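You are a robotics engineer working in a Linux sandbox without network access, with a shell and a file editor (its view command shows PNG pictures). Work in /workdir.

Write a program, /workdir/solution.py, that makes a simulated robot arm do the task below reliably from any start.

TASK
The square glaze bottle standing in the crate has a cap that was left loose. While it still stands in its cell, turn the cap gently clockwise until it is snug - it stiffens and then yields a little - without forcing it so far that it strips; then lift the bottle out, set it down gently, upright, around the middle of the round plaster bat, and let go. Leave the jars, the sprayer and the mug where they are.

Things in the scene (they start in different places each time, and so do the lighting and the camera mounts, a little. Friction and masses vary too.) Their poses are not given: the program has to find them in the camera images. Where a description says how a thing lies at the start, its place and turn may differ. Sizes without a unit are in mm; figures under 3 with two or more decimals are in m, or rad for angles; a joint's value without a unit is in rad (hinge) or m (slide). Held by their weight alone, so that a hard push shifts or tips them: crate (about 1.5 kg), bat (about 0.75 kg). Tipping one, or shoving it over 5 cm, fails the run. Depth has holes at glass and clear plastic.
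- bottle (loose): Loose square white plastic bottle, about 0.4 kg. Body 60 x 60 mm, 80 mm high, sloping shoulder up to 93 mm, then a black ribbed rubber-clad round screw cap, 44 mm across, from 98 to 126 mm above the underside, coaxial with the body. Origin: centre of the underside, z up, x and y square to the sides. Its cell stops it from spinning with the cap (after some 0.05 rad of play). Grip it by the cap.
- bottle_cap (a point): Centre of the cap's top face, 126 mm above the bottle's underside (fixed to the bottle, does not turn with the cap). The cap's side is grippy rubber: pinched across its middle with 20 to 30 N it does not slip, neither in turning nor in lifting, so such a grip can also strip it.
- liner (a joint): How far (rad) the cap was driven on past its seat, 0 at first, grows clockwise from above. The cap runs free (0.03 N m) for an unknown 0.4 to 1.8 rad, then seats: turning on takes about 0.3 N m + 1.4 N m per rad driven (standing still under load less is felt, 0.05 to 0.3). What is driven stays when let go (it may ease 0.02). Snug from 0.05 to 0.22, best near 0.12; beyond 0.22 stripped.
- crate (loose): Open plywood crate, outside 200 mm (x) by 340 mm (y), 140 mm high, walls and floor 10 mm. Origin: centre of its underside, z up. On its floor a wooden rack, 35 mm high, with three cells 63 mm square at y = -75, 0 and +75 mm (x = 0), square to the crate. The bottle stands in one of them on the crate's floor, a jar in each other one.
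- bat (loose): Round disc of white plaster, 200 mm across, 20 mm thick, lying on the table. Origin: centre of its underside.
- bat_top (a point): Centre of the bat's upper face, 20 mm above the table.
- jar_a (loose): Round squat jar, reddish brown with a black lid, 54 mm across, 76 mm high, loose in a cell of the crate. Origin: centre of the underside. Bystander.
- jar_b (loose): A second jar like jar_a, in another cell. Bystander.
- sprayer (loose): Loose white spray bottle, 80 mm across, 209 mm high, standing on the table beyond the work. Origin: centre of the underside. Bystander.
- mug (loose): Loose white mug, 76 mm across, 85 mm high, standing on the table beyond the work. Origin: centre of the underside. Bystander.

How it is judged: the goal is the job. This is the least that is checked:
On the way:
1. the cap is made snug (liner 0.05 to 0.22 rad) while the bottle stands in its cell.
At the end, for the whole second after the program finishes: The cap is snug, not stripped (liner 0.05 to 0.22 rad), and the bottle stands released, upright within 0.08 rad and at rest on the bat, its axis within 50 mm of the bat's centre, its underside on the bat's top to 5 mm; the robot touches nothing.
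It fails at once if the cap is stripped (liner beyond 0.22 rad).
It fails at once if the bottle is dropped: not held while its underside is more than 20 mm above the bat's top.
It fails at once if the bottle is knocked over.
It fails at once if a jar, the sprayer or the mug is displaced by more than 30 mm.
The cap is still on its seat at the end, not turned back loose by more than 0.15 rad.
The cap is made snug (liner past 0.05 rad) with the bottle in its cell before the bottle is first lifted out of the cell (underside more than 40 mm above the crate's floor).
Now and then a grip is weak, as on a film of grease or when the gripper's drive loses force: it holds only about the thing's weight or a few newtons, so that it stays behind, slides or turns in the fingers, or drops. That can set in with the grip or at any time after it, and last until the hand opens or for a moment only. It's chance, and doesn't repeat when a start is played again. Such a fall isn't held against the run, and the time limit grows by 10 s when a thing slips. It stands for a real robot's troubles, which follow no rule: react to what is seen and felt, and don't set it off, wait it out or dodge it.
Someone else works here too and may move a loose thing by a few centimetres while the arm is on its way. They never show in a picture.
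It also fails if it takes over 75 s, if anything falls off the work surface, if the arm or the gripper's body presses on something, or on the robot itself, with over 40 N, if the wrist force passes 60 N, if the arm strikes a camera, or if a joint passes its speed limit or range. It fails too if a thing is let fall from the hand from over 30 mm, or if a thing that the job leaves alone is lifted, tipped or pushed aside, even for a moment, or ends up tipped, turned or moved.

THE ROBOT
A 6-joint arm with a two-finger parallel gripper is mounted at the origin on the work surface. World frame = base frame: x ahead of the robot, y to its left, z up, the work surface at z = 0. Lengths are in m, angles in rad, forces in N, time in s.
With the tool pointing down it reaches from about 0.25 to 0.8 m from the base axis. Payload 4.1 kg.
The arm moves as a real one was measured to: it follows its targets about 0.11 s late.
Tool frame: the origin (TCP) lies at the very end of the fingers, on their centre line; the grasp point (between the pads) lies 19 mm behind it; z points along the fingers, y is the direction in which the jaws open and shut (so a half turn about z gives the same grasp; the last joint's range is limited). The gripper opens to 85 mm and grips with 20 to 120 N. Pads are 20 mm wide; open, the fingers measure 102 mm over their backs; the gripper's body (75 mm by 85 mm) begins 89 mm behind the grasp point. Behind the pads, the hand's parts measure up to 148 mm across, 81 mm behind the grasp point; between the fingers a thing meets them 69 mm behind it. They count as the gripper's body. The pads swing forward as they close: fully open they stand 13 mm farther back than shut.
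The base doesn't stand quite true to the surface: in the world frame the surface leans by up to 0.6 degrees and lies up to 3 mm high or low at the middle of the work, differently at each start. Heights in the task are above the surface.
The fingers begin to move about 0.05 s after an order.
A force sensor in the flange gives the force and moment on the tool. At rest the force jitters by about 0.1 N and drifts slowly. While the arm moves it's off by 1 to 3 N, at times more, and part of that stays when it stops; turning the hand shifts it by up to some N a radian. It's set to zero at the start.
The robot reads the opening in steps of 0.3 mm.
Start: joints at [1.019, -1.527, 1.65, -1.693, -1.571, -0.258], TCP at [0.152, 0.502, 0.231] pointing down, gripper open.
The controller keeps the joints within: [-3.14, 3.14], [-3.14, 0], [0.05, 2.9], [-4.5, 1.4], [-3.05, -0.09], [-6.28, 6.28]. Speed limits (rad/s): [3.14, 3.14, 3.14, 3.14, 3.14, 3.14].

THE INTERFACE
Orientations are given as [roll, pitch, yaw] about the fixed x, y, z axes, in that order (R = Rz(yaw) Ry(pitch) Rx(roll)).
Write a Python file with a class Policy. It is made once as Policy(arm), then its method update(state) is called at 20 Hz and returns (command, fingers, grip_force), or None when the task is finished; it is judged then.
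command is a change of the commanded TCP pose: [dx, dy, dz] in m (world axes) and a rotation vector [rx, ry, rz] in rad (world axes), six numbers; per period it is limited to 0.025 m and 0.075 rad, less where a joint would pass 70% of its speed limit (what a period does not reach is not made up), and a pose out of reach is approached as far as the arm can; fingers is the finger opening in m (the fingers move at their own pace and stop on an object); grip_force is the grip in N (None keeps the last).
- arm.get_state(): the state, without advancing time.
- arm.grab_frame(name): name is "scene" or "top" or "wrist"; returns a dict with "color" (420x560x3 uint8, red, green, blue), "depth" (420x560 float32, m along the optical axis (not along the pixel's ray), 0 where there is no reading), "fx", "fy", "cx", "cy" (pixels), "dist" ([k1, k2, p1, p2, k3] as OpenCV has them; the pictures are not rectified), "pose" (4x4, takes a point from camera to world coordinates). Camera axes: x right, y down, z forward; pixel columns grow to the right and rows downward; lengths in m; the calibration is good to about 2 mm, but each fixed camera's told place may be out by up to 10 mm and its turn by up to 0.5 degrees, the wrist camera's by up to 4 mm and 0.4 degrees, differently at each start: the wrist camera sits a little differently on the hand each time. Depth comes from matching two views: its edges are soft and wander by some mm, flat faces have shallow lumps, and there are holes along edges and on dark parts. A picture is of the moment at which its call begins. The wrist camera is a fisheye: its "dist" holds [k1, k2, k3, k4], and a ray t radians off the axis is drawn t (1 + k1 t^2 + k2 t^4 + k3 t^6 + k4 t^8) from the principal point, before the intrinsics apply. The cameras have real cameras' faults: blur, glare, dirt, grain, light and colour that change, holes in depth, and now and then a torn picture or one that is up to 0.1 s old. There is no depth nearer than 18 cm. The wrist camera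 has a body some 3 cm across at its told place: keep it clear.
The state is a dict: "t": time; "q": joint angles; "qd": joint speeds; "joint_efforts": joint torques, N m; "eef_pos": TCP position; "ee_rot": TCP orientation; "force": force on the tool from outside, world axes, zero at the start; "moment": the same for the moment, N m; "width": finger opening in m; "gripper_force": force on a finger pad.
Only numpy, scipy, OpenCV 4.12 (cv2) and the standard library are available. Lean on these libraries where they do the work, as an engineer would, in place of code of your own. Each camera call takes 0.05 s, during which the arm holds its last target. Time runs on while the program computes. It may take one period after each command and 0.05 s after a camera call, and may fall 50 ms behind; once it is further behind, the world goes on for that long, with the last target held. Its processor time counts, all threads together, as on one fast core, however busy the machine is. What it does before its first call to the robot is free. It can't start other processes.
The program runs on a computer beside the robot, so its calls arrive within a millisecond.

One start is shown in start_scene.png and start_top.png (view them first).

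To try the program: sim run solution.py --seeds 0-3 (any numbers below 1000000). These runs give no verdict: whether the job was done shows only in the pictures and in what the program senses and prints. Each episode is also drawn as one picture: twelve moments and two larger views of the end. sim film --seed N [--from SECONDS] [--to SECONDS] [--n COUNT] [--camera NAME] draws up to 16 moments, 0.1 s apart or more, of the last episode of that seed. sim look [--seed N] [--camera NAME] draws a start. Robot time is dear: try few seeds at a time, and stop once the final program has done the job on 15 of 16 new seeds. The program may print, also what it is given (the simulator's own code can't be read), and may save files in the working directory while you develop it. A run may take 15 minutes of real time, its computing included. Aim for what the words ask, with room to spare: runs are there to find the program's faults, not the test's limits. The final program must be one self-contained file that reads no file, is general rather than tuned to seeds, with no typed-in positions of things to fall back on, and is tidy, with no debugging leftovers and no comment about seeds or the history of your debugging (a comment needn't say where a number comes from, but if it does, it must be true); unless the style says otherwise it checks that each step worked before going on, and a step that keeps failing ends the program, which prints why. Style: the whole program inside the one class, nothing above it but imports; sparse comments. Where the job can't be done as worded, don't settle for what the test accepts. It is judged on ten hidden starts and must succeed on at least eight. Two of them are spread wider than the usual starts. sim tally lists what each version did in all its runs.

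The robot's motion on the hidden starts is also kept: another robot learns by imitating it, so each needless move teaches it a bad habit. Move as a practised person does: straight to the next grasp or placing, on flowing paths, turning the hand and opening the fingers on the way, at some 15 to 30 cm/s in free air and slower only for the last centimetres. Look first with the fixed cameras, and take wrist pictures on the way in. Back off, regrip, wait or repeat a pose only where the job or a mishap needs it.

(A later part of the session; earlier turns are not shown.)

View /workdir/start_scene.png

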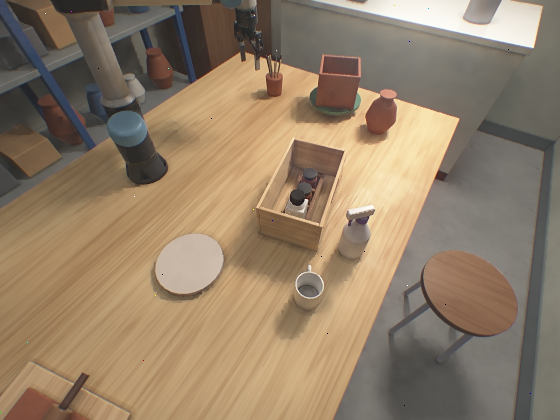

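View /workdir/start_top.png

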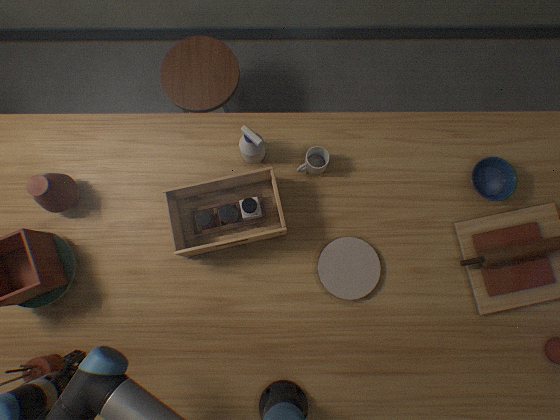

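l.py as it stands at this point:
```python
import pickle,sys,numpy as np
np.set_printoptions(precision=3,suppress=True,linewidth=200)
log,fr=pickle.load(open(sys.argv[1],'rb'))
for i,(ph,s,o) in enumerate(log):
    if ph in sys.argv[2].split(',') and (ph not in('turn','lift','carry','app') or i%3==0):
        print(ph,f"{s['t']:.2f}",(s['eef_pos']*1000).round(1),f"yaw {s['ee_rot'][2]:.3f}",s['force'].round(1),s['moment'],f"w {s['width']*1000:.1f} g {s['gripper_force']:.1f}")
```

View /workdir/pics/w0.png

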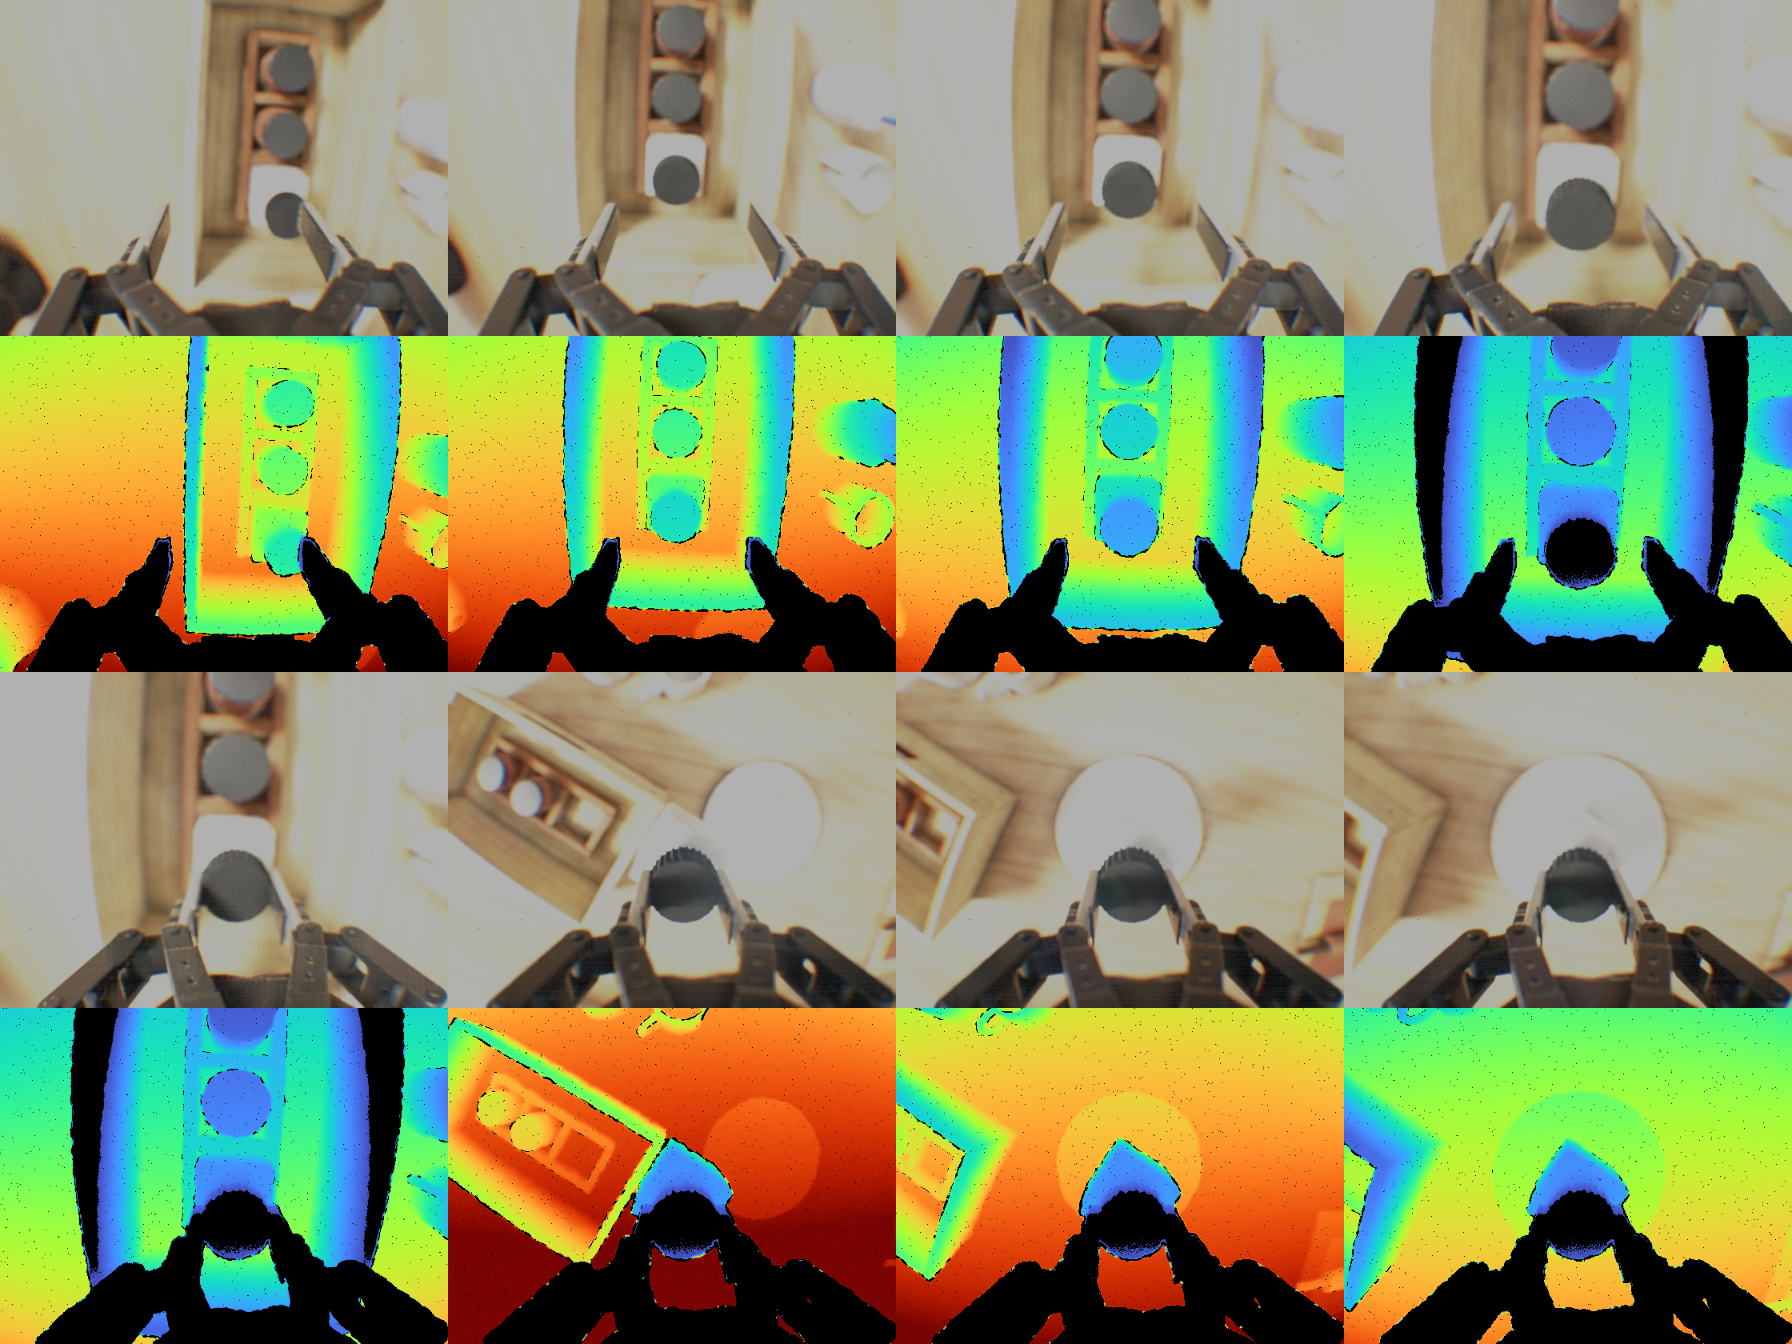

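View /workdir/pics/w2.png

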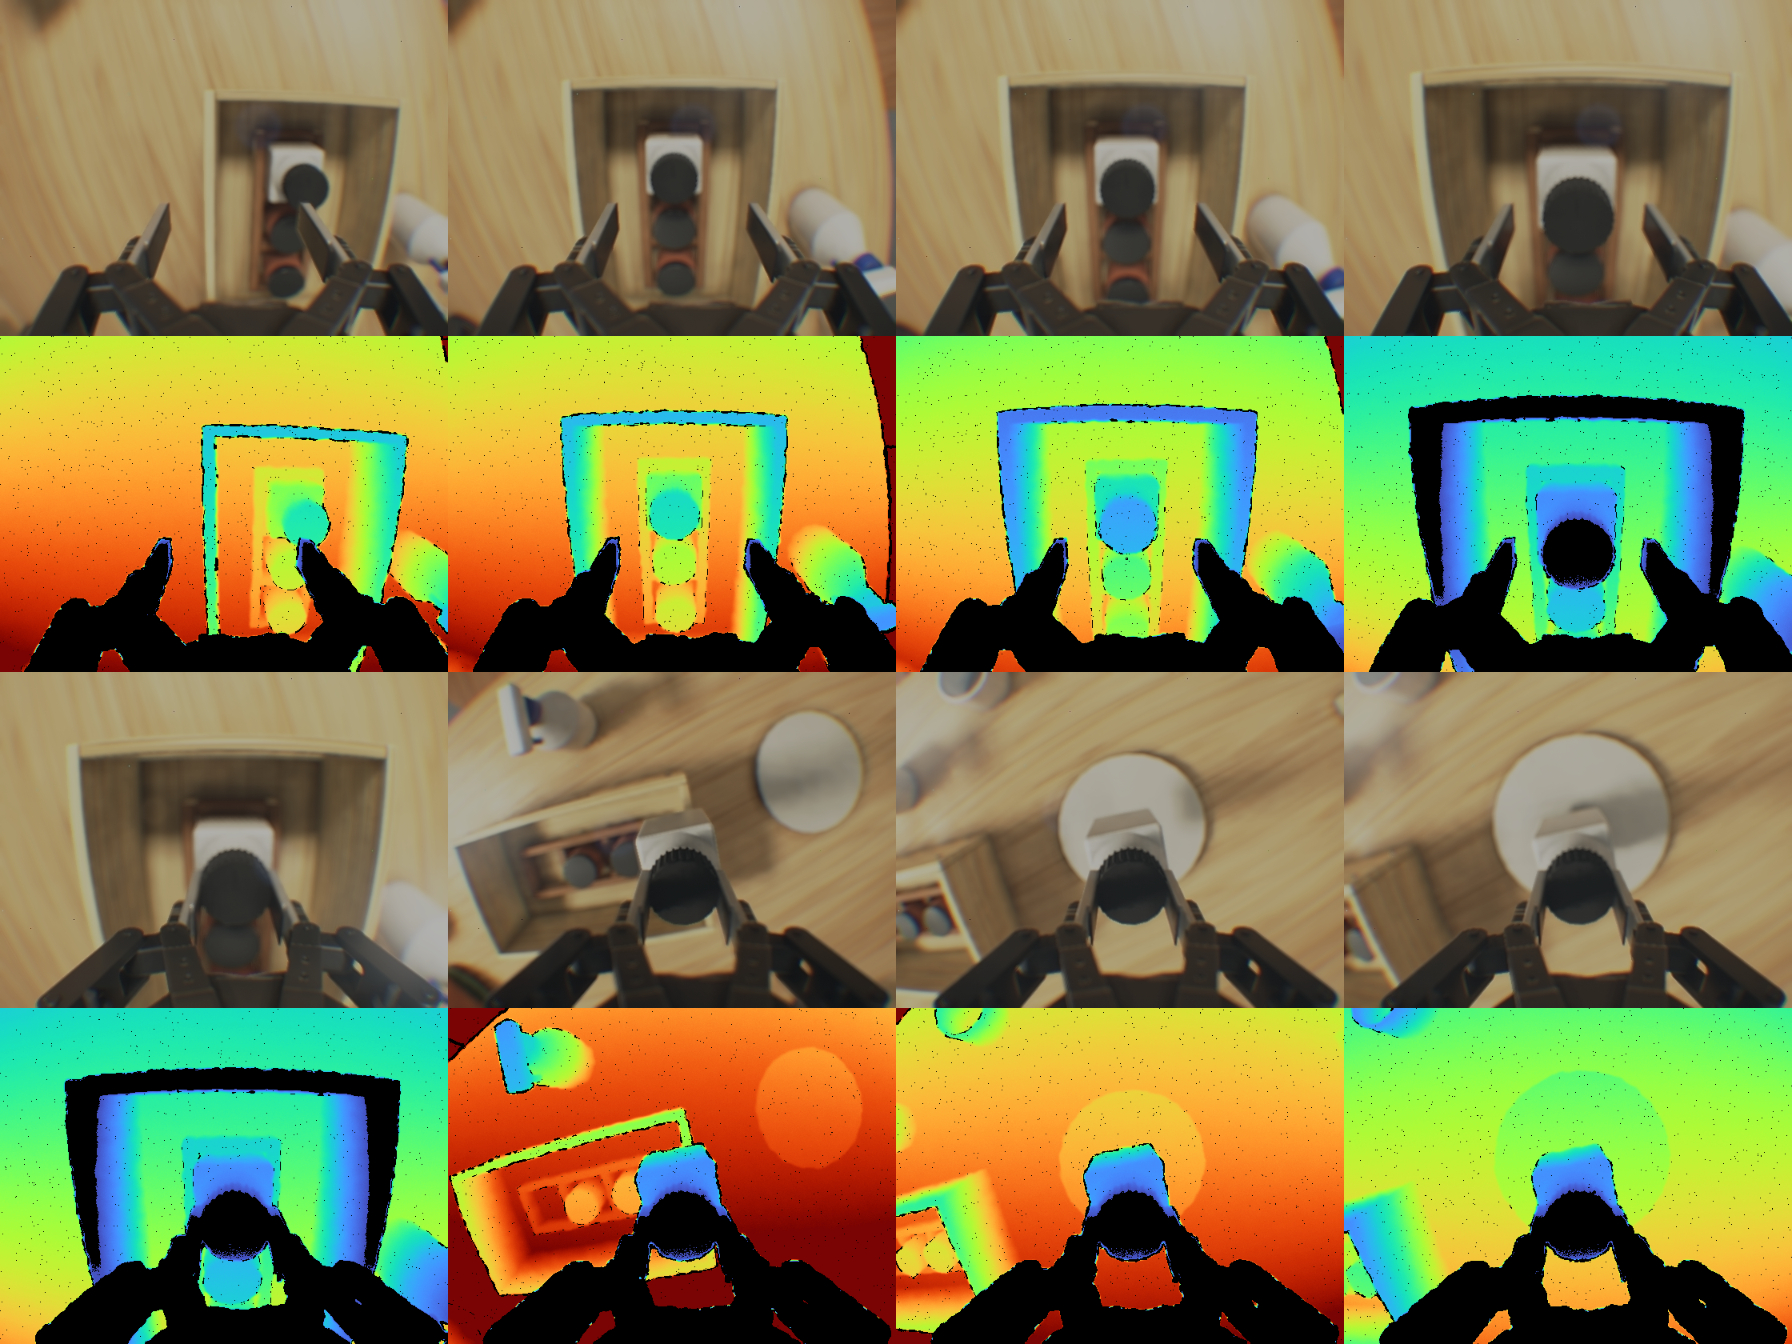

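```bash
cd /workdir; cat > solution.py <<'E'
import cv2
import numpy as np
from scipy import optimize
from scipy.spatial.transform import Rotation


class Policy:
    """Snug the bottle's cap by feel, then carry the bottle from its cell to the bat."""

    DT = 0.05
    SPEED, ACCEL, BRAKE = 0.28, 0.7, 0.4
    OPEN, GRIP = 0.085, 28.0
    CAP_TOP, CAP_RADIUS, GRASP_DEPTH = 0.126, 0.022, 0.028
    FLOOR, RIM, BAT_TOP = 0.010, 0.140, 0.020
    SEAT_TORQUE, LINER_RATE, SNUG = 0.3, 1.4, 0.125
    TRIES = 4

    class Failed(Exception):
        pass

    def __init__(self, arm):
        cv2.setNumThreads(1)
        self.arm = arm
        self.script = self.job()
        self.state = self.target = None
        self.yaw, self.fingers = 0.0, self.OPEN
        self.rays = {}
        self.mount = np.zeros(3)
        self.driven = 0.0
        xy = np.mgrid[-23:24, -23:24].transpose(1, 2, 0) * 0.01
        self.rim_kernels = {}
        for yaw in np.radians(np.arange(-90, 90, 5)):
            gap = self.rim_gap(xy, np.array([0, 0, yaw]))
            self.rim_kernels[yaw] = np.float32((abs(gap) < 0.011) - 0.4 * (abs(abs(gap) - 0.035) < 0.01))

    def update(self, state):
        self.state = state
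        try:
            return next(self.script, None)
        except self.Failed as why:
            print(f"Stopped: {why}")
            return None

    # ---- seeing ----

    @staticmethod
    def intrinsics(frame):
        return np.array([[frame["fx"], 0, frame["cx"]], [0, frame["fy"], frame["cy"]], [0, 0, 1]])

    def hand(self):
        return Rotation.from_euler("xyz", self.state["ee_rot"]).as_matrix()

    def cloud(self, name):
        frame = self.arm.grab_frame(name)
        if name not in self.rays:
            uv = np.mgrid[0:420:2, 0:560:2][::-1].reshape(2, -1).T.astype(float)
            lens = cv2.fisheye if name == "wrist" else cv2
            xy = lens.undistortPoints(np.ascontiguousarray(uv[:, None]), self.intrinsics(frame), frame["dist"])
            self.rays[name] = np.c_[xy[:, 0], np.ones(len(xy))]
        depth = frame["depth"][::2, ::2].ravel()
        eye = frame["pose"][:3, 3] + (self.hand() @ self.mount if name == "wrist" else 0)
        return (self.rays[name] * depth[:, None])[depth > 0] @ frame["pose"][:3, :3].T + eye

    @staticmethod
    def level(pts):
        """Returns the points with z as height above the table, and the table's plane."""
        low = pts[::7][abs(pts[::7, 2]) < 0.04]
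        if len(low) < 100:
            return pts, np.zeros(3)
        basis = np.c_[low[:, :2], np.ones(len(low))]
        plane = np.array([0, 0, np.percentile(low[:, 2], 30)])
        for band in (0.012, 0.008, 0.006, 0.005):
            on = abs(low[:, 2] - basis @ plane) < band
            plane = np.linalg.lstsq(basis[on], low[on, 2], rcond=None)[0]
        return np.c_[pts[:, :2], pts[:, 2] - pts[:, :2] @ plane[:2] - plane[2]], plane

    @staticmethod
    def raster(pts, centre, reach, cell):
        half = round(reach / cell)
        ij = np.rint((pts[:, :2] - centre) / cell).astype(int)
        ij = ij[(abs(ij) <= half).all(1)] + half
        grid = np.zeros((2 * half + 1,) * 2, np.float32)
        grid[ij[:, 0], ij[:, 1]] = 1
        return grid

    @staticmethod
    def best_match(grid, kernel, centre, cell):
        _, score, _, (j, i) = cv2.minMaxLoc(cv2.filter2D(grid, -1, kernel, borderType=cv2.BORDER_CONSTANT))
        return score / kernel[kernel > 0].sum(), centre + cell * (np.array([i, j]) - len(grid) // 2)

    @staticmethod
    def disc_kernel(radius, gap, ring, cell):
        half = round((radius + gap + ring) / cell)
        r = np.hypot(*np.mgrid[-half:half + 1, -half:half + 1]) * cell
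        return np.float32(1.0 * (r < radius) - ((r > radius + gap) & (r < radius + gap + ring)))

    @staticmethod
    def rim_gap(xy, crate):
        c, s = np.cos(crate[2]), np.sin(crate[2])
        return (abs((xy - crate[:2]) @ [[c, -s], [s, c]]) - [0.095, 0.165]).max(-1)

    def find_bottle(self, pts, near, reach):
        """Fits the crate's rim and returns the centre of the cell that holds something tall."""
        tall = pts[(pts[:, 2] > 0.102) & (pts[:, 2] < 0.155), :2]
        grid = self.raster(tall, near, reach, 0.01)
        matches = [(*self.best_match(grid, k, near, 0.01), yaw) for yaw, k in self.rim_kernels.items()]
        score, xy, yaw = max(matches, key=lambda m: m[0])
        if score < 0.3:
            return None
        rim = tall[abs(self.rim_gap(tall, np.r_[xy, yaw])) < 0.02]
        x, y, yaw = optimize.least_squares(
            lambda crate: self.rim_gap(rim, crate), np.r_[xy, yaw], loss="soft_l1", f_scale=0.003).x
        cells = [x, y] + np.outer([-0.075, 0, 0.075], [-np.sin(yaw), np.cos(yaw)])
        counts = [(np.linalg.norm(tall - cell, axis=1) < 0.032).sum() for cell in cells]
        return cells[np.argmax(counts)] if max(counts) >= 8 + 2 * np.median(counts) else None

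    def find_bat(self, pts, near, reach, cell):
        top = self.raster(pts[abs(pts[:, 2] - self.BAT_TOP) < 0.008], near, reach, cell)
        table = self.raster(pts[abs(pts[:, 2]) < 0.008], near, reach, cell)
        kernel = self.disc_kernel(0.1, 0.0, 0.025, cell)
        _, xy = self.best_match(top - table, kernel, near, cell)
        inside = kernel > 0
        seen = [self.raster(pts[abs(pts[:, 2] - z) < 0.008], xy, len(kernel) // 2 * cell, cell) for z in (self.BAT_TOP, 0)]
        fits = seen[0][inside].mean() > 0.3 and seen[1][inside].mean() < 0.12 and seen[0][kernel < 0].mean() < 0.2
        return xy if fits else None

    def find_cap(self, pts, near, reach=0.11):
        """Returns the centre of the cap's top face from a wrist cloud."""
        pts = pts[(abs(pts[:, 2] - near[2]) < 0.022) & (abs(pts[:, :2] - near[:2]) < reach).all(1)]
        grid = self.raster(pts, near[:2], reach, 0.003)
        score, xy = self.best_match(grid, self.disc_kernel(self.CAP_RADIUS, 0.012, 0.015, 0.003), near[:2], 0.003)
        if score < 0.5:
            return None
        r = np.linalg.norm(pts[:, :2] - xy, axis=1)
        z = np.median(pts[r < 0.018, 2])
        face = pts[(r < 0.03) & (abs(pts[:, 2] - z) < 0.004)]
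        if len(face) < 60:
            return None
        outline = cv2.convexHull(np.float32(face[:, :2] * 1000))
        shape = cv2.moments(outline)
        self.area = shape["m00"] / (np.pi * 22 ** 2)
        if not 0.8 < shape["m00"] / (np.pi * (1000 * self.CAP_RADIUS) ** 2) < 1.3:
            return None
        return np.array([shape["m10"] / shape["m00"] / 1000, shape["m01"] / shape["m00"] / 1000, z])

    def calibrate_wrist(self):
        """Finds the wrist camera's offset on the hand from the edges of the open pads."""
        frame = self.arm.grab_frame("wrist")
        pose, half = frame["pose"], self.state["width"] / 2

        def project(points):
            local = (points @ self.hand().T + self.state["eef_pos"] - pose[:3, 3]) @ pose[:3, :3]
            zero = np.zeros(3)
            return cv2.fisheye.projectPoints(local[None], zero, zero, self.intrinsics(frame), frame["dist"])[0][0]

        image = cv2.GaussianBlur(np.log(frame["color"] + np.float32(20)), (0, 0), 1.0)
        slope = [cv2.Sobel(image, -1, 1, 0), cv2.Sobel(image, -1, 0, 1)]
        outline = np.array([[0.01, half + 0.006, -0.013], [0.01, half, -0.013],
                            [-0.01, half, -0.013], [-0.01, half, -0.038]])
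        shifts = np.mgrid[-12:13, -12:13, -10:11:2].reshape(3, -1).T * 0.0005
        score = np.zeros(len(shifts))
        for corners in (outline, outline * [1, -1, 1]):
            for a, b in zip(corners, corners[1:]):
                edge = np.linspace(a, b, 10)[1:-1]
                uv = project(edge)
                du, dv = (uv[-1] - uv[0]) / np.linalg.norm(uv[-1] - uv[0])
                jacobian = np.stack([(project(edge - 0.001 * axis) - uv) / 0.001 for axis in np.eye(3)])
                at = np.float32(uv + np.tensordot(shifts, jacobian, 1))
                across = cv2.remap(slope[0] * np.float32(dv) - slope[1] * np.float32(du), at, None, cv2.INTER_LINEAR)
                score += np.sqrt(np.linalg.norm(across.mean(1), axis=1))
        self.sc=score.max()/np.median(score)
        self.mount = shifts[np.argmax(score)]

    def job(self): yield
E
cat > t2.py <<'E'
import pickle,cv2,numpy as np,time,glob
from solution import Policy
np.set_printoptions(precision=4,suppress=True,linewidth=200)
class A:
    def grab_frame(s,n): return s.d[n]
a=A();p=Policy(a);M=[];im=[]
W=np.array([.5,0])
for k in range(12):
    a.d=pickle.load(open(f'data/s{k}.pkl','rb'));p.state=a.d['st']
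    t=time.time();p.calibrate_wrist();print(k,p.mount*1000,round(p.sc,2),round(time.time()-t,3));M.append(p.mount)
    f=a.d['wrist'];c=f['color'][230:370,150:410,::-1].astype(float);c=np.clip(c*170/np.median(c.max(2)),0,255).astype(np.uint8)
    c=cv2.resize(c,None,fx=2,fy=2,interpolation=cv2.INTER_CUBIC);h=.0426
    o=np.array([[0.01, h + 0.006, -0.013], [0.01, h, -0.013],[-0.01, h, -0.013], [-0.01, h, -0.038]]);o=np.r_[o,o*[1,-1,1]]-p.mount
    X=(o@p.hand().T+p.state['eef_pos']-f['pose'][:3,3])@f['pose'][:3,:3]
    for u,v in cv2.fisheye.projectPoints(X[None],np.zeros(3),np.zeros(3),p.intrinsics(f),f['dist'])[0][0]: cv2.circle(c,(int((u-150+.5)*2),int((v-230+.5)*2)),2,(0,0,255),-1)
    im.append(c)
    for n in('top','scene'):
        t=time.time();pts,pl=p.level(p.cloud(n));t1=time.time();b=p.find_bottle(pts,W,.65);t2=time.time();bt=p.find_bat(pts,W,.65,.01)
        print('   ',n,pl,b,bt,np.array([t1-t,t2-t1,time.time()-t2]))
print(np.mean(M,0),np.std(M,0))
cv2.imwrite('pics/f.png',np.vstack([np.hstack(im[i:i+3]) for i in range(0,12,3)]))
for fn in sorted(glob.glob('log/p_*')):
    log,fr=pickle.load(open(fn,'rb'))
    p.state=fr[0][1];a.d={'wrist':fr[0][2]};p.calibrate_wrist();print(fn,p.mount)
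    g=[s for ph,s,o in log if ph=='close'][0]['eef_pos'];b=log[-1][1]['eef_pos'];print(g,b)
    for ph,st,f in fr[1:]:
        p.state=st;a.d={'wrist':f};t=time.time();pts=p.cloud('wrist');p.area=0
        if ph in('app','down'): print(ph,st['eef_pos'],p.find_cap(pts,np.r_[g[:2],.136]),round(p.area,2),round(time.time()-t,3))
        else:
            loc=(pts-st['eef_pos'])@p.hand();r=np.hypot(loc[:,0],loc[:,1]);m=(r>.024)&(r<.029)&(loc[:,0]>.012)&(loc[:,2]<.06)
            l,pl=p.level(pts);bt=p.find_bat(l,b[:2],.2,.005)
            print(ph,st['t'],st['eef_pos'],m.sum(),np.median(loc[m,2]).round(4) if m.any() else 0,bt,pl,None if bt is None else np.median(pts[(np.linalg.norm(pts[:,:2]-bt,axis=1)<.08)&(abs(l[:,2]-.02)<.008),2]).round(4),round(time.time()-t,3))
E
OMP_NUM_THREADS=1 python3 t2.py; for f in 0.564 0.612; do python3 l.py log/p_$f.pkl turn,snug,hold,rest,open | awk 'NR%2==0' | cut -c1-130; done
```

View /workdir/pics/f.png

```text
0 [0.  0.5 5. ] 3.14 0.056
    top [ 0.0081 -0.0025 -0.0045] [ 0.4179 -0.1779] [0.55 0.23] [0.0144 0.0694 0.0082]
    scene [ 0.0121  0.0003 -0.0136] [ 0.4211 -0.1752] [0.54 0.24] [0.0154 0.0665 0.0072]
1 [3. 0. 3.] 3.01 0.054
    top [0.0049 0.0087 0.0106] [0.6117 0.2884] [ 0.54 -0.16] [0.0064 0.0597 0.008 ]
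    scene [ 0.0003  0.014  -0.0027] [0.6047 0.2925] [ 0.53 -0.15] [0.0055 0.0641 0.0074]
2 [ 2. -1.  5.] 2.8 0.068
    top [-0.0023  0.0076  0.0101] [0.5194 0.0653] [ 0.57 -0.22] [0.0055 0.0598 0.0082]
    scene [-0.0065  0.0117  0.0145] [0.5145 0.0618] [ 0.56 -0.22] [0.0055 0.0615 0.0077]
3 [2. 3. 4.] 3.84 0.076
    top [-0.0118  0.006   0.0043] [ 0.5633 -0.163 ] [0.4  0.24] [0.0073 0.0599 0.0084]
    scene [-0.0076  0.0023  0.0026] [ 0.5809 -0.1835] [0.41 0.22] [0.0055 0.0625 0.0071]
4 [-1.5  0.   2. ] 3.15 0.07
    top [-0.0086  0.0005  0.0027] [0.5524 0.0707] [ 0.52 -0.16] [0.006  0.0644 0.0084]
    scene [-0.012  -0.0032  0.0163] [0.5533 0.0622] [ 0.52 -0.16] [0.0058 0.066  0.0075]
5 [ 1. -1.  5.] 3.42 0.067
    top [-0.0061 -0.0026  0.0059] [0.518  0.2677] [ 0.65 -0.12] [0.0058 0.0622 0.0085]
    scene [-0.0036  0.0045  0.009 ] [0.5279 0.2684] [ 0.65 -0.11] [0.0055 0.0627 0.0075]
6 [-2.5 -0.5  1. ] 2.75 0.07
    top [-0.0021  0.0093 -0.0128] [ 0.4541 -0.3522] [0.62 0.17] [0.0059 0.0667 0.0083]
    scene [-0.004   0.0041  0.0039] [ 0.4644 -0.3597] [0.62 0.16] [0.0056 0.0642 0.0078]
7 [0.  1.5 5. ] 3.25 0.076
    top [ 0.0113  0.0079 -0.0092] [ 0.5523 -0.2501] [0.42 0.29] [0.0075 0.059  0.0079]
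    scene [-0.0003  0.0099  0.0052] [ 0.5488 -0.2472] [0.41 0.3 ] [0.0053 0.0629 0.0069]
8 [ 0.  -1.5  4. ] 3.12 0.068
    top [-0.0058 -0.0045  0.0051] [ 0.6045 -0.1678] [0.48 0.3 ] [0.006  0.059  0.0079]
    scene [-0.0041  0.003   0.006 ] [ 0.5966 -0.1719] [0.46 0.3 ] [0.0054 0.063  0.007 ]
9 [1. 2. 5.] 3.53 0.068
    top [-0.0046 -0.0028  0.0088] [0.4116 0.1777] [ 0.61 -0.13] [0.0059 0.0616 0.0082]
    scene [ 0.0013 -0.0064 -0.0082] [0.4226 0.1812] [ 0.61 -0.12] [0.0054 0.0591 0.0073]
10 [2.5 3.  1. ] 3.95 0.069
    top [-0.0094  0.0102 -0.0018] [0.4864 0.0255] [ 0.46 -0.25] [0.0055 0.0595 0.0084]
    scene [-0.003   0.0085  0.0046] [0.4938 0.0286] [ 0.46 -0.24] [0.0056 0.0752 0.0103]
11 [ 2.5 -1.   3. ] 3.21 0.089
    top [-0.0014 -0.0044  0.0014] [0.4372 0.037 ] [ 0.37 -0.25] [0.0089 0.0889 0.0117]
    scene [ 0.0002 -0.0052 -0.0052] [0.4453 0.0282] [ 0.37 -0.25] [0.0085 0.0923 0.0112]
[0.0008 0.0004 0.0036] [0.0016 0.0015 0.0015]
log/p_0.521.pkl [ 0.002 -0.001  0.005]
[0.5164 0.0639 0.1133] [ 0.5752 -0.2101  0.1858]
app [0.36   0.2565 0.2136] None 0 0.013
app [0.3921 0.2184 0.2109] None 0 0.007
app [0.4222 0.1826 0.2084] None 0 0.007
app [0.4499 0.1497 0.2061] None 0 0.006
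app [0.4743 0.1208 0.204 ] None 0.71 0.007
app [0.4943 0.097  0.2023] [0.5155 0.066  0.1355] 0.9 0.007
app [0.5093 0.0792 0.201 ] [0.5161 0.0665 0.1355] 0.9 0.007
app [0.5181 0.0687 0.2002] [0.5159 0.066  0.1355] 0.91 0.007
app [0.5205 0.0658 0.2   ] [0.516  0.0661 0.1356] 0.9 0.007
down [0.5167 0.0641 0.1639] [0.5162 0.0657 0.1353] 0.92 0.007
down [0.5164 0.0639 0.1133] None 0 0.006
close 6.85 [0.5164 0.0639 0.1136] 294 0.0205 None [-0.0024  0.0097  0.0018] None 0.012
hold 10.95 [0.5162 0.0647 0.1138] 283 0.0215 [ 0.5602 -0.2151] [-0.0153  0.0323  0.0114] 0.0176 0.015
lift 11.95 [0.5163 0.0639 0.1997] 288 0.0207 [ 0.5652 -0.2201] [-0.006   0.0068  0.0026] 0.0176 0.017
lift 12.25 [0.5163 0.0639 0.2351] 300 0.0206 [ 0.5652 -0.2201] [-0.006   0.0067  0.0027] 0.0177 0.018
lift 12.55 [0.5163 0.0639 0.2617] 280 0.0207 [ 0.5652 -0.2201] [-0.006   0.0068  0.0028] 0.0177 0.018
carry 13.7 [ 0.5468 -0.0778  0.273 ] 286 0.0208 [ 0.5652 -0.2201] [-0.007   0.0075  0.0036] 0.0178 0.018
carry 14.0 [ 0.5596 -0.1375  0.273 ] 285 0.0207 [ 0.5652 -0.2201] [-0.0073  0.0079  0.004 ] 0.0179 0.019
carry 14.3 [ 0.5696 -0.1848  0.2729] 285 0.0208 [ 0.5652 -0.2201] [-0.0075  0.0082  0.0043] 0.018 0.018
low 15.25 [ 0.5749 -0.21    0.216 ] 291 0.0208 [ 0.5652 -0.2151] [-0.0074  0.0081  0.0042] 0.018 0.018
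low 15.55 [ 0.5749 -0.2099  0.1784] 283 0.0208 [ 0.5652 -0.2151] [-0.0072  0.0082  0.004 ] 0.018 0.018
low 15.85 [ 0.5748 -0.2099  0.1481] 286 0.0208 [ 0.5652 -0.2201] [-0.0074  0.0082  0.004 ] 0.0178 0.024
open 19.2 [ 0.5752 -0.2101  0.1858] 1 0.058 [ 0.5652 -0.2201] [-0.0075  0.0084  0.0042] 0.018 0.029
log/p_0.564.pkl [0.002 0.003 0.004]
[ 0.5698 -0.1775  0.1089] [0.4102 0.2401 0.1843]
app [0.3708 0.1491 0.2147] None 0 0.006
app [0.3971 0.1064 0.2127] None 0 0.006
app [0.4226 0.0651 0.2108] None 0 0.006
app [0.4472 0.0253 0.209 ] None 0 0.006
app [ 0.4704 -0.0123  0.2072] None 0 0.006
app [ 0.4919 -0.0472  0.2056] None 0 0.006
app [ 0.5113 -0.0787  0.2041] None 0 0.006
app [ 0.5283 -0.1062  0.2028] None 0.57 0.006
app [ 0.5424 -0.1291  0.2017] [ 0.5742 -0.1769  0.132 ] 0.95 0.006
app [ 0.5532 -0.1467  0.2009] [ 0.5731 -0.1773  0.132 ] 0.93 0.006
app [ 0.5605 -0.1585  0.2003] [ 0.5727 -0.1774  0.1321] 0.9 0.006
app [ 0.5641 -0.1643  0.2   ] [ 0.573  -0.1774  0.1322] 0.9 0.008
down [ 0.5692 -0.1762  0.1639] [ 0.5734 -0.1771  0.1322] 0.92 0.007
down [ 0.5698 -0.1775  0.1089] None 0 0.005
close 8.4167 [ 0.5705 -0.1777  0.1095] 260 0.0204 None [-0.0158  0.0317  0.0145] None 0.011
hold 11.6167 [ 0.5707 -0.178   0.1097] 267 0.0202 None [-0.0539 -0.0056  0.0342] None 0.011
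lift 12.6167 [ 0.5697 -0.1774  0.1952] 261 0.0211 None [-0.0152 -0.0033  0.004 ] None 0.014
lift 12.9167 [ 0.5697 -0.1774  0.2306] 266 0.0207 [0.4152 0.2201] [-0.0151 -0.0032  0.0039] 0.0164 0.016
lift 13.2167 [ 0.5697 -0.1774  0.2572] 264 0.0207 [0.4152 0.2201] [-0.0151 -0.0034  0.0038] 0.0165 0.017
carry 14.8667 [0.4882 0.0362 0.2686] 267 0.0207 [0.4102 0.2251] [-0.0142 -0.0046  0.0035] 0.0167 0.019
carry 15.1667 [0.4658 0.0943 0.2685] 260 0.0208 [0.4102 0.2251] [-0.0141 -0.0051  0.0037] 0.0167 0.02
carry 15.4667 [0.4453 0.1478 0.2685] 261 0.0207 [0.4102 0.2251] [-0.0134 -0.0055  0.0036] 0.0168 0.019
carry 15.7667 [0.4281 0.1925 0.2685] 265 0.0208 [0.4102 0.2251] [-0.0128 -0.0052  0.0034] 0.0168 0.019
carry 16.0667 [0.4159 0.2243 0.2685] 262 0.0208 [0.4152 0.2251] [-0.0123 -0.0053  0.0033] 0.0166 0.02
low 17.0167 [0.4099 0.24   0.2116] 262 0.0209 [0.4152 0.2251] [-0.0124 -0.0054  0.0034] 0.0166 0.02
low 17.3167 [0.4099 0.24   0.1741] 269 0.0205 [0.4152 0.2251] [-0.0127 -0.0055  0.0036] 0.0167 0.019
low 17.6167 [0.4098 0.2399 0.1438] 263 0.0208 [0.4152 0.2251] [-0.0125 -0.0054  0.0035] 0.0167 0.02
open 20.7167 [0.4102 0.2401 0.1843] 2 0.0485 [0.4102 0.2201] [-0.0127 -0.0056  0.0036] 0.017 0.02
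log/p_0.612.pkl [0.003 0.    0.003]
[0.6071 0.2885 0.1085] [ 0.5452 -0.1601  0.1791]
app [0.4154 0.3808 0.2134] [0.6071 0.2892 0.1338] 0.95 0.007
app [0.4605 0.3598 0.2104] [0.6065 0.2902 0.1334] 0.93 0.007
app [0.5024 0.3405 0.2076] [0.6066 0.2901 0.1332] 0.94 0.007
app [0.5397 0.3231 0.205 ] [0.6066 0.2916 0.133 ] 0.85 0.009
app [0.5709 0.3086 0.2029] [0.6071 0.2903 0.1328] 0.9 0.008
app [0.5944 0.2977 0.2013] [0.6067 0.2905 0.1328] 0.92 0.007
app [0.6084 0.2911 0.2002] [0.6073 0.2906 0.1327] 0.92 0.007
app [0.6123 0.2893 0.2   ] [0.6075 0.2906 0.1326] 0.93 0.007
down [0.6075 0.2886 0.1639] [0.6074 0.2909 0.1327] 0.96 0.007
down [0.6071 0.2885 0.1085] None 0 0.006
close 6.45 [0.6071 0.2886 0.1087] 368 0.0153 None [ 0.0038  0.001  -0.0061] None 0.012
hold 12.1 [0.6068 0.2897 0.109 ] 339 0.0168 None [-0.0248 -0.017   0.0227] None 0.013
lift 13.1 [0.607  0.2885 0.1947] 391 0.015 None [-0.0013 -0.0001 -0.0028] None 0.013
lift 13.4 [0.607  0.2885 0.2301] 373 0.0157 None [-0.0013 -0.0002 -0.0029] None 0.014
lift 13.7 [0.607  0.2885 0.2568] 371 0.0154 None [-0.0011 -0.0001 -0.0031] None 0.014
carry 15.35 [0.5763 0.0655 0.2681] 378 0.0155 [ 0.5302 -0.1701] [-0.0029  0.0006 -0.0038] 0.0145 0.017
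carry 15.65 [0.5677 0.0038 0.2681] 394 0.0153 [ 0.5302 -0.1701] [-0.0033  0.001  -0.0039] 0.0142 0.017
carry 15.95 [ 0.5598 -0.0534  0.2681] 356 0.0155 [ 0.5302 -0.1701] [-0.0035  0.0011 -0.0042] 0.0139 0.017
carry 16.25 [ 0.553  -0.1022  0.2681] 394 0.0152 [ 0.5302 -0.1701] [-0.0037  0.0015 -0.0043] 0.0135 0.018
carry 16.55 [ 0.5479 -0.1383  0.2681] 384 0.015 [ 0.5352 -0.1701] [-0.0037  0.0015 -0.0045] 0.0132 0.017
low 17.55 [ 0.545  -0.16    0.2112] 385 0.0152 [ 0.5352 -0.1651] [-0.0043  0.0019 -0.0042] 0.0131 0.018
low 17.85 [ 0.5449 -0.1599  0.1736] 402 0.0146 [ 0.5502 -0.1751] [-0.0043  0.0019 -0.0041] 0.0131 0.018
low 18.15 [ 0.5448 -0.1599  0.1434] 375 0.0153 [ 0.5502 -0.1751] [-0.0041  0.002  -0.0041] 0.0132 0.018
open 21.65 [ 0.5452 -0.1601  0.1791] 53 0.0496 [ 0.5502 -0.1751] [-0.0044  0.0021 -0.004 ] 0.0131 0.019
turn 8.72 [ 570.4 -177.7  109.5] yaw 1.218 [ 2.9 -0.3  4.1] [-0.21  -0.994  0.024] w 42.1 g 25.6
turn 9.02 [ 570.4 -177.7  109.5] yaw 1.099 [ 2.6 -1.3  3.8] [-0.159 -0.892  0.016] w 42.1 g 25.6
turn 9.32 [ 570.4 -177.7  109.5] yaw 0.979 [1.5 0.  4.5] [-0.132 -0.784  0.034] w 42.1 g 25.6
turn 9.62 [ 570.3 -177.7  109.4] yaw 0.859 [ 0.9 -0.1  5.1] [-0.076 -0.719  0.048] w 42.1 g 25.6
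snug 9.77 [ 570.5 -177.7  109.5] yaw 0.800 [ 2.2 -2.1  4.3] [-0.524 -1.383  0.32 ] w 42.1 g 25.6
snug 9.87 [ 570.6 -177.8  109.5] yaw 0.776 [ 2.6 -2.7  3.2] [-0.609 -1.454  0.343] w 42.1 g 25.6
snug 9.97 [ 570.6 -177.9  109.6] yaw 0.763 [ 2.5 -2.9  2.7] [-0.667 -1.507  0.349] w 42.1 g 25.6
snug 10.07 [ 570.6 -177.9  109.6] yaw 0.753 [ 3.3 -2.7  3.3] [-0.707 -1.565  0.34 ] w 42.1 g 25.6
snug 10.17 [ 570.6 -177.9  109.6] yaw 0.743 [ 3.5 -2.9  4.4] [-0.758 -1.62   0.355] w 42.1 g 25.6
snug 10.27 [ 570.6 -177.9  109.6] yaw 0.733 [ 3.8 -3.2  3.5] [-0.813 -1.643  0.368] w 42.1 g 25.6
snug 10.37 [ 570.7 -178.   109.6] yaw 0.723 [ 3.6 -3.2  3.7] [-0.824 -1.712  0.375] w 42.1 g 25.6
snug 10.47 [ 570.7 -178.   109.6] yaw 0.713 [ 3.9 -3.   4. ] [-0.91  -1.753  0.4  ] w 42.1 g 25.6
snug 10.57 [ 570.7 -178.   109.7] yaw 0.703 [ 3.6 -2.9  3.5] [-0.95  -1.8    0.397] w 42.1 g 25.6
snug 10.67 [ 570.7 -178.   109.7] yaw 0.693 [ 3.8 -3.2  3.8] [-0.984 -1.835  0.411] w 42.1 g 25.6
snug 10.77 [ 570.7 -178.   109.7] yaw 0.683 [ 3.8 -3.8  3.6] [-0.99  -1.858  0.423] w 42.1 g 25.6
snug 10.87 [ 570.7 -178.   109.7] yaw 0.673 [ 4.  -3.2  3.9] [-0.992 -1.869  0.433] w 42.1 g 25.6
snug 10.97 [ 570.7 -178.   109.7] yaw 0.663 [ 3.9 -3.1  3.7] [-0.994 -1.867  0.442] w 42.1 g 25.6
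hold 11.07 [ 570.7 -178.   109.7] yaw 0.653 [ 4.  -3.   3.5] [-0.974 -1.859  0.456] w 42.1 g 25.6
hold 11.17 [ 570.7 -178.   109.7] yaw 0.649 [ 4.2 -3.5  3.5] [-0.977 -1.862  0.465] w 42.1 g 25.6
hold 11.27 [ 570.7 -178.   109.7] yaw 0.648 [ 3.8 -3.4  3.2] [-0.979 -1.844  0.479] w 42.1 g 25.6
hold 11.37 [ 570.7 -178.   109.7] yaw 0.647 [ 3.9 -3.5  3.4] [-0.973 -1.85   0.452] w 42.1 g 25.6
hold 11.47 [ 570.7 -178.   109.7] yaw 0.647 [ 4.1 -3.5  3.3] [-0.989 -1.835  0.47 ] w 42.1 g 25.6
hold 11.57 [ 570.7 -178.   109.7] yaw 0.647 [ 3.8 -3.6  3. ] [-0.987 -1.856  0.456] w 42.1 g 25.6
rest 19.07 [410.2 240.2 120.3] yaw 0.647 [-1.9  0.3  7. ] [ 0.488 -0.003 -0.009] w 41.9 g 27.3
rest 19.17 [410.4 240.2 120.2] yaw 0.647 [-5.2 -1.1 12.3] [ 0.103  0.942 -0.003] w 41.9 g 27.6
rest 19.27 [410.4 240.2 120.2] yaw 0.647 [-5.5 -1.3 12.5] [ 0.085  1.006 -0.02 ] w 41.9 g 27.7
rest 19.37 [410.4 240.2 120.2] yaw 0.647 [-5.3 -1.3 12.5] [ 0.083  0.993 -0.019] w 41.9 g 27.7
open 19.47 [410.4 240.2 120.2] yaw 0.647 [-5.3 -1.3 12.5] [ 0.082  1.003 -0.006] w 41.9 g 27.7
open 19.57 [410.  240.  119.6] yaw 0.647 [-2.3 -1.1  0.3] [-0.026  0.01   0.001] w 55.5 g 0.0
open 19.67 [410.  240.  119.5] yaw 0.647 [-2.5 -0.9  0.4] [-0.006  0.022  0.006] w 70.4 g 0.0
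open 19.77 [410.  240.  119.5] yaw 0.647 [-2.6 -1.   0.1] [-0.005  0.001  0.009] w 84.3 g 0.0
open 19.87 [410.  240.  119.5] yaw 0.647 [-2.4 -0.9  0.1] [ 0.005  0.011 -0.   ] w 85.1 g 0.0
open 19.97 [410.  240.  119.5] yaw 0.647 [-2.4 -0.7  0.2] [ 0.005  0.022 -0.011] w 85.1 g 0.0
open 20.07 [410.  240.  119.5] yaw 0.647 [-2.9 -1.1  0.1] [-0.014  0.028  0.014] w 85.1 g 0.0
open 20.17 [409.9 240.  121.2] yaw 0.647 [-2.5 -0.4 -0.8] [-0.008  0.013 -0.004] w 85.1 g 0.0
open 20.27 [409.8 240.  128.1] yaw 0.647 [-1.5 -0.3 -1.5] [-0.001  0.038 -0.006] w 85.1 g 0.0
open 20.37 [409.9 240.  139.7] yaw 0.647 [-1.9 -0.4 -0.5] [-0.005  0.041  0.   ] w 85.1 g 0.0
open 20.47 [410.1 240.  153.8] yaw 0.647 [-1.8 -1.  -0.9] [-0.018  0.02   0.002] w 85.1 g 0.0
open 20.57 [410.1 240.  168. ] yaw 0.647 [-2.2 -1.1 -0.2] [-0.009  0.027  0.002] w 85.1 g 0.0
open 20.67 [410.2 240.1 180. ] yaw 0.647 [-2.2 -0.7  0.4] [-0.003  0.017  0.005] w 85.1 g 0.0
turn 6.65 [607.1 288.7 108.6] yaw 1.255 [-0.4  0.8  1.6] [ 0.283 -0.001  0.031] w 42.1 g 25.4
turn 6.95 [607.1 288.8 108.7] yaw 1.139 [-1.3  0.8  2.8] [0.306 0.319 0.029] w 42.1 g 25.4
turn 7.25 [607.  288.8 108.7] yaw 1.019 [-3.   0.4  3.4] [0.384 0.549 0.011] w 42.1 g 25.5
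turn 7.55 [607.  288.8 108.7] yaw 0.899 [-2.6 -0.1  3.7] [0.395 0.545 0.019] w 42.1 g 25.5
turn 7.85 [607.  288.9 108.7] yaw 0.779 [-3.2  0.8  3.7] [0.567 0.741 0.022] w 42.1 g 25.6
turn 8.15 [607.  289.  108.8] yaw 0.659 [-3.3  0.8  4.6] [0.761 0.915 0.017] w 42.1 g 25.6
turn 8.45 [606.9 289.1 108.8] yaw 0.539 [-2.6  1.2  4.5] [0.88  1.01  0.047] w 42.1 g 25.6
turn 8.75 [606.9 289.1 108.9] yaw 0.420 [-3.6  1.5  4.4] [1.029 1.057 0.028] w 42.1 g 25.7
turn 9.05 [606.9 289.2 108.9] yaw 0.300 [-4.3  1.7  5.6] [1.087 1.081 0.041] w 42.1 g 25.7
turn 9.35 [606.9 289.2 108.9] yaw 0.180 [-4.1  2.3  6.5] [1.02  1.086 0.03 ] w 42.1 g 25.7
turn 9.65 [607.  289.2 108.9] yaw 0.060 [-4.1  2.   6.6] [1.172 1.098 0.037] w 42.1 g 25.7
turn 9.95 [607.  289.3 109. ] yaw -0.060 [-5.   2.9  5.9] [1.303 1.093 0.016] w 42.1 g 25.8
turn 10.25 [607.  289.3 109. ] yaw -0.180 [-5.5  1.6  5.7] [1.214 1.096 0.006] w 42.1 g 25.8
turn 10.55 [607.  289.3 109. ] yaw -0.300 [-5.4  2.8  6.4] [1.308 1.106 0.027] w 42.1 g 25.8
snug 10.80 [606.9 289.5 109. ] yaw -0.400 [-6.7  4.1  7.1] [1.736 1.418 0.325] w 42.1 g 25.8
snug 10.90 [606.8 289.6 109. ] yaw -0.434 [-6.1  4.1  6.4] [1.819 1.376 0.374] w 42.1 g 25.8
snug 11.00 [606.8 289.6 109. ] yaw -0.450 [-6.3  4.   6.1] [1.812 1.399 0.379] w 42.1 g 25.8
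snug 11.10 [606.8 289.6 109. ] yaw -0.461 [-6.4  4.7  6.4] [1.846 1.393 0.422] w 42.1 g 25.8
snug 11.20 [606.8 289.6 109. ] yaw -0.471 [-6.6  5.1  6.7] [1.875 1.402 0.402] w 42.1 g 25.8
snug 11.30 [606.8 289.6 109. ] yaw -0.481 [-6.7  5.1  6.9] [1.867 1.402 0.437] w 42.1 g 25.8
snug 11.40 [606.8 289.6 109. ] yaw -0.491 [-6.9  4.9  6.6] [1.914 1.404 0.432] w 42.1 g 25.8
hold 11.50 [606.8 289.7 109. ] yaw -0.501 [-7.2  4.1  6.4] [1.896 1.447 0.463] w 42.1 g 25.8
hold 11.60 [606.8 289.7 109. ] yaw -0.509 [-7.3  5.2  5.9] [1.941 1.431 0.441] w 42.1 g 25.8
hold 11.70 [606.8 289.7 109. ] yaw -0.511 [-7.   4.9  6. ] [1.957 1.416 0.441] w 42.1 g 25.8
hold 11.80 [606.8 289.7 109. ] yaw -0.512 [-7.   5.3  6.1] [1.944 1.402 0.464] w 42.1 g 25.8
hold 11.90 [606.8 289.7 109. ] yaw -0.512 [-6.8  4.9  6.2] [1.954 1.434 0.458] w 42.1 g 25.8
hold 12.00 [606.8 289.7 109. ] yaw -0.512 [-6.5  5.   6.1] [1.961 1.425 0.47 ] w 42.1 g 25.8
rest 19.95 [ 545.1 -159.9  115.4] yaw -0.513 [-0.4  0.4  2.6] [ 0.26  -0.356 -0.021] w 42.1 g 26.6
rest 20.05 [ 545.4 -160.   115.1] yaw -0.513 [-3.1  2.2 10.4] [ 0.871  0.266 -0.017] w 42.1 g 27.2
rest 20.15 [ 545.5 -159.9  115.1] yaw -0.513 [-3.6  2.4 10.6] [ 0.918  0.423 -0.02 ] w 42.1 g 27.2
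rest 20.25 [ 545.5 -159.9  115.1] yaw -0.513 [-3.7  2.5 11. ] [ 0.908  0.408 -0.022] w 42.1 g 27.2
open 20.35 [ 545.5 -159.9  115.1] yaw -0.513 [-3.9  2.4 10.8] [ 0.933  0.427 -0.049] w 42.1 g 27.2
open 20.45 [ 545.2 -160.   114.7] yaw -0.513 [-2.4 -0.9 -0. ] [-0.004  0.008 -0.025] w 48.1 g 0.0
open 20.55 [ 545.  -160.   114.3] yaw -0.513 [-2.1 -1.1 -0.1] [-0.002  0.007 -0.006] w 63.0 g 0.0
open 20.65 [ 545.  -160.   114.2] yaw -0.513 [-2.3 -1.   0. ] [ 0.012 -0.004 -0.026] w 78.1 g 0.0
open 20.75 [ 545.  -160.   114.2] yaw -0.513 [-2.2 -0.8 -0.2] [ 0.016  0.007 -0.019] w 85.1 g 0.0
open 20.85 [ 545.  -160.   114.2] yaw -0.513 [-2.1 -0.9 -0. ] [ 0.009  0.002 -0.016] w 85.1 g 0.0
open 20.95 [ 545.  -160.   114.2] yaw -0.513 [-2.  -1.  -0.1] [ 0.015 -0.026 -0.018] w 85.1 g 0.0
open 21.05 [ 544.9 -160.   114.6] yaw -0.513 [-2.2 -0.1 -0.7] [ 0.011 -0.019 -0.04 ] w 85.1 g 0.0
open 21.15 [ 544.8 -159.9  118.7] yaw -0.513 [-2.9 -1.7 -0.9] [ 0.026 -0.005 -0.019] w 85.1 g 0.0
open 21.25 [ 544.9 -159.9  128.2] yaw -0.513 [-3.  -0.1 -1.2] [ 0.011 -0.021 -0.028] w 85.1 g 0.0
open 21.35 [ 545.  -160.   141.3] yaw -0.513 [-2.1 -1.  -0.6] [ 0.018 -0.013 -0.009] w 85.1 g 0.0
open 21.45 [ 545.1 -160.   155.8] yaw -0.513 [-3.1 -1.1 -0. ] [ 0.013 -0.005 -0.035] w 85.1 g 0.0
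open 21.55 [ 545.1 -160.1  169.2] yaw -0.513 [-1.9 -1.  -0.5] [ 0.015 -0.007 -0.014] w 85.1 g 0.0
open 21.65 [ 545.2 -160.1  179.1] yaw -0.513 [-2.7 -0.9  0.5] [ 0.016 -0.    -0.026] w 85.1 g 0.0
```

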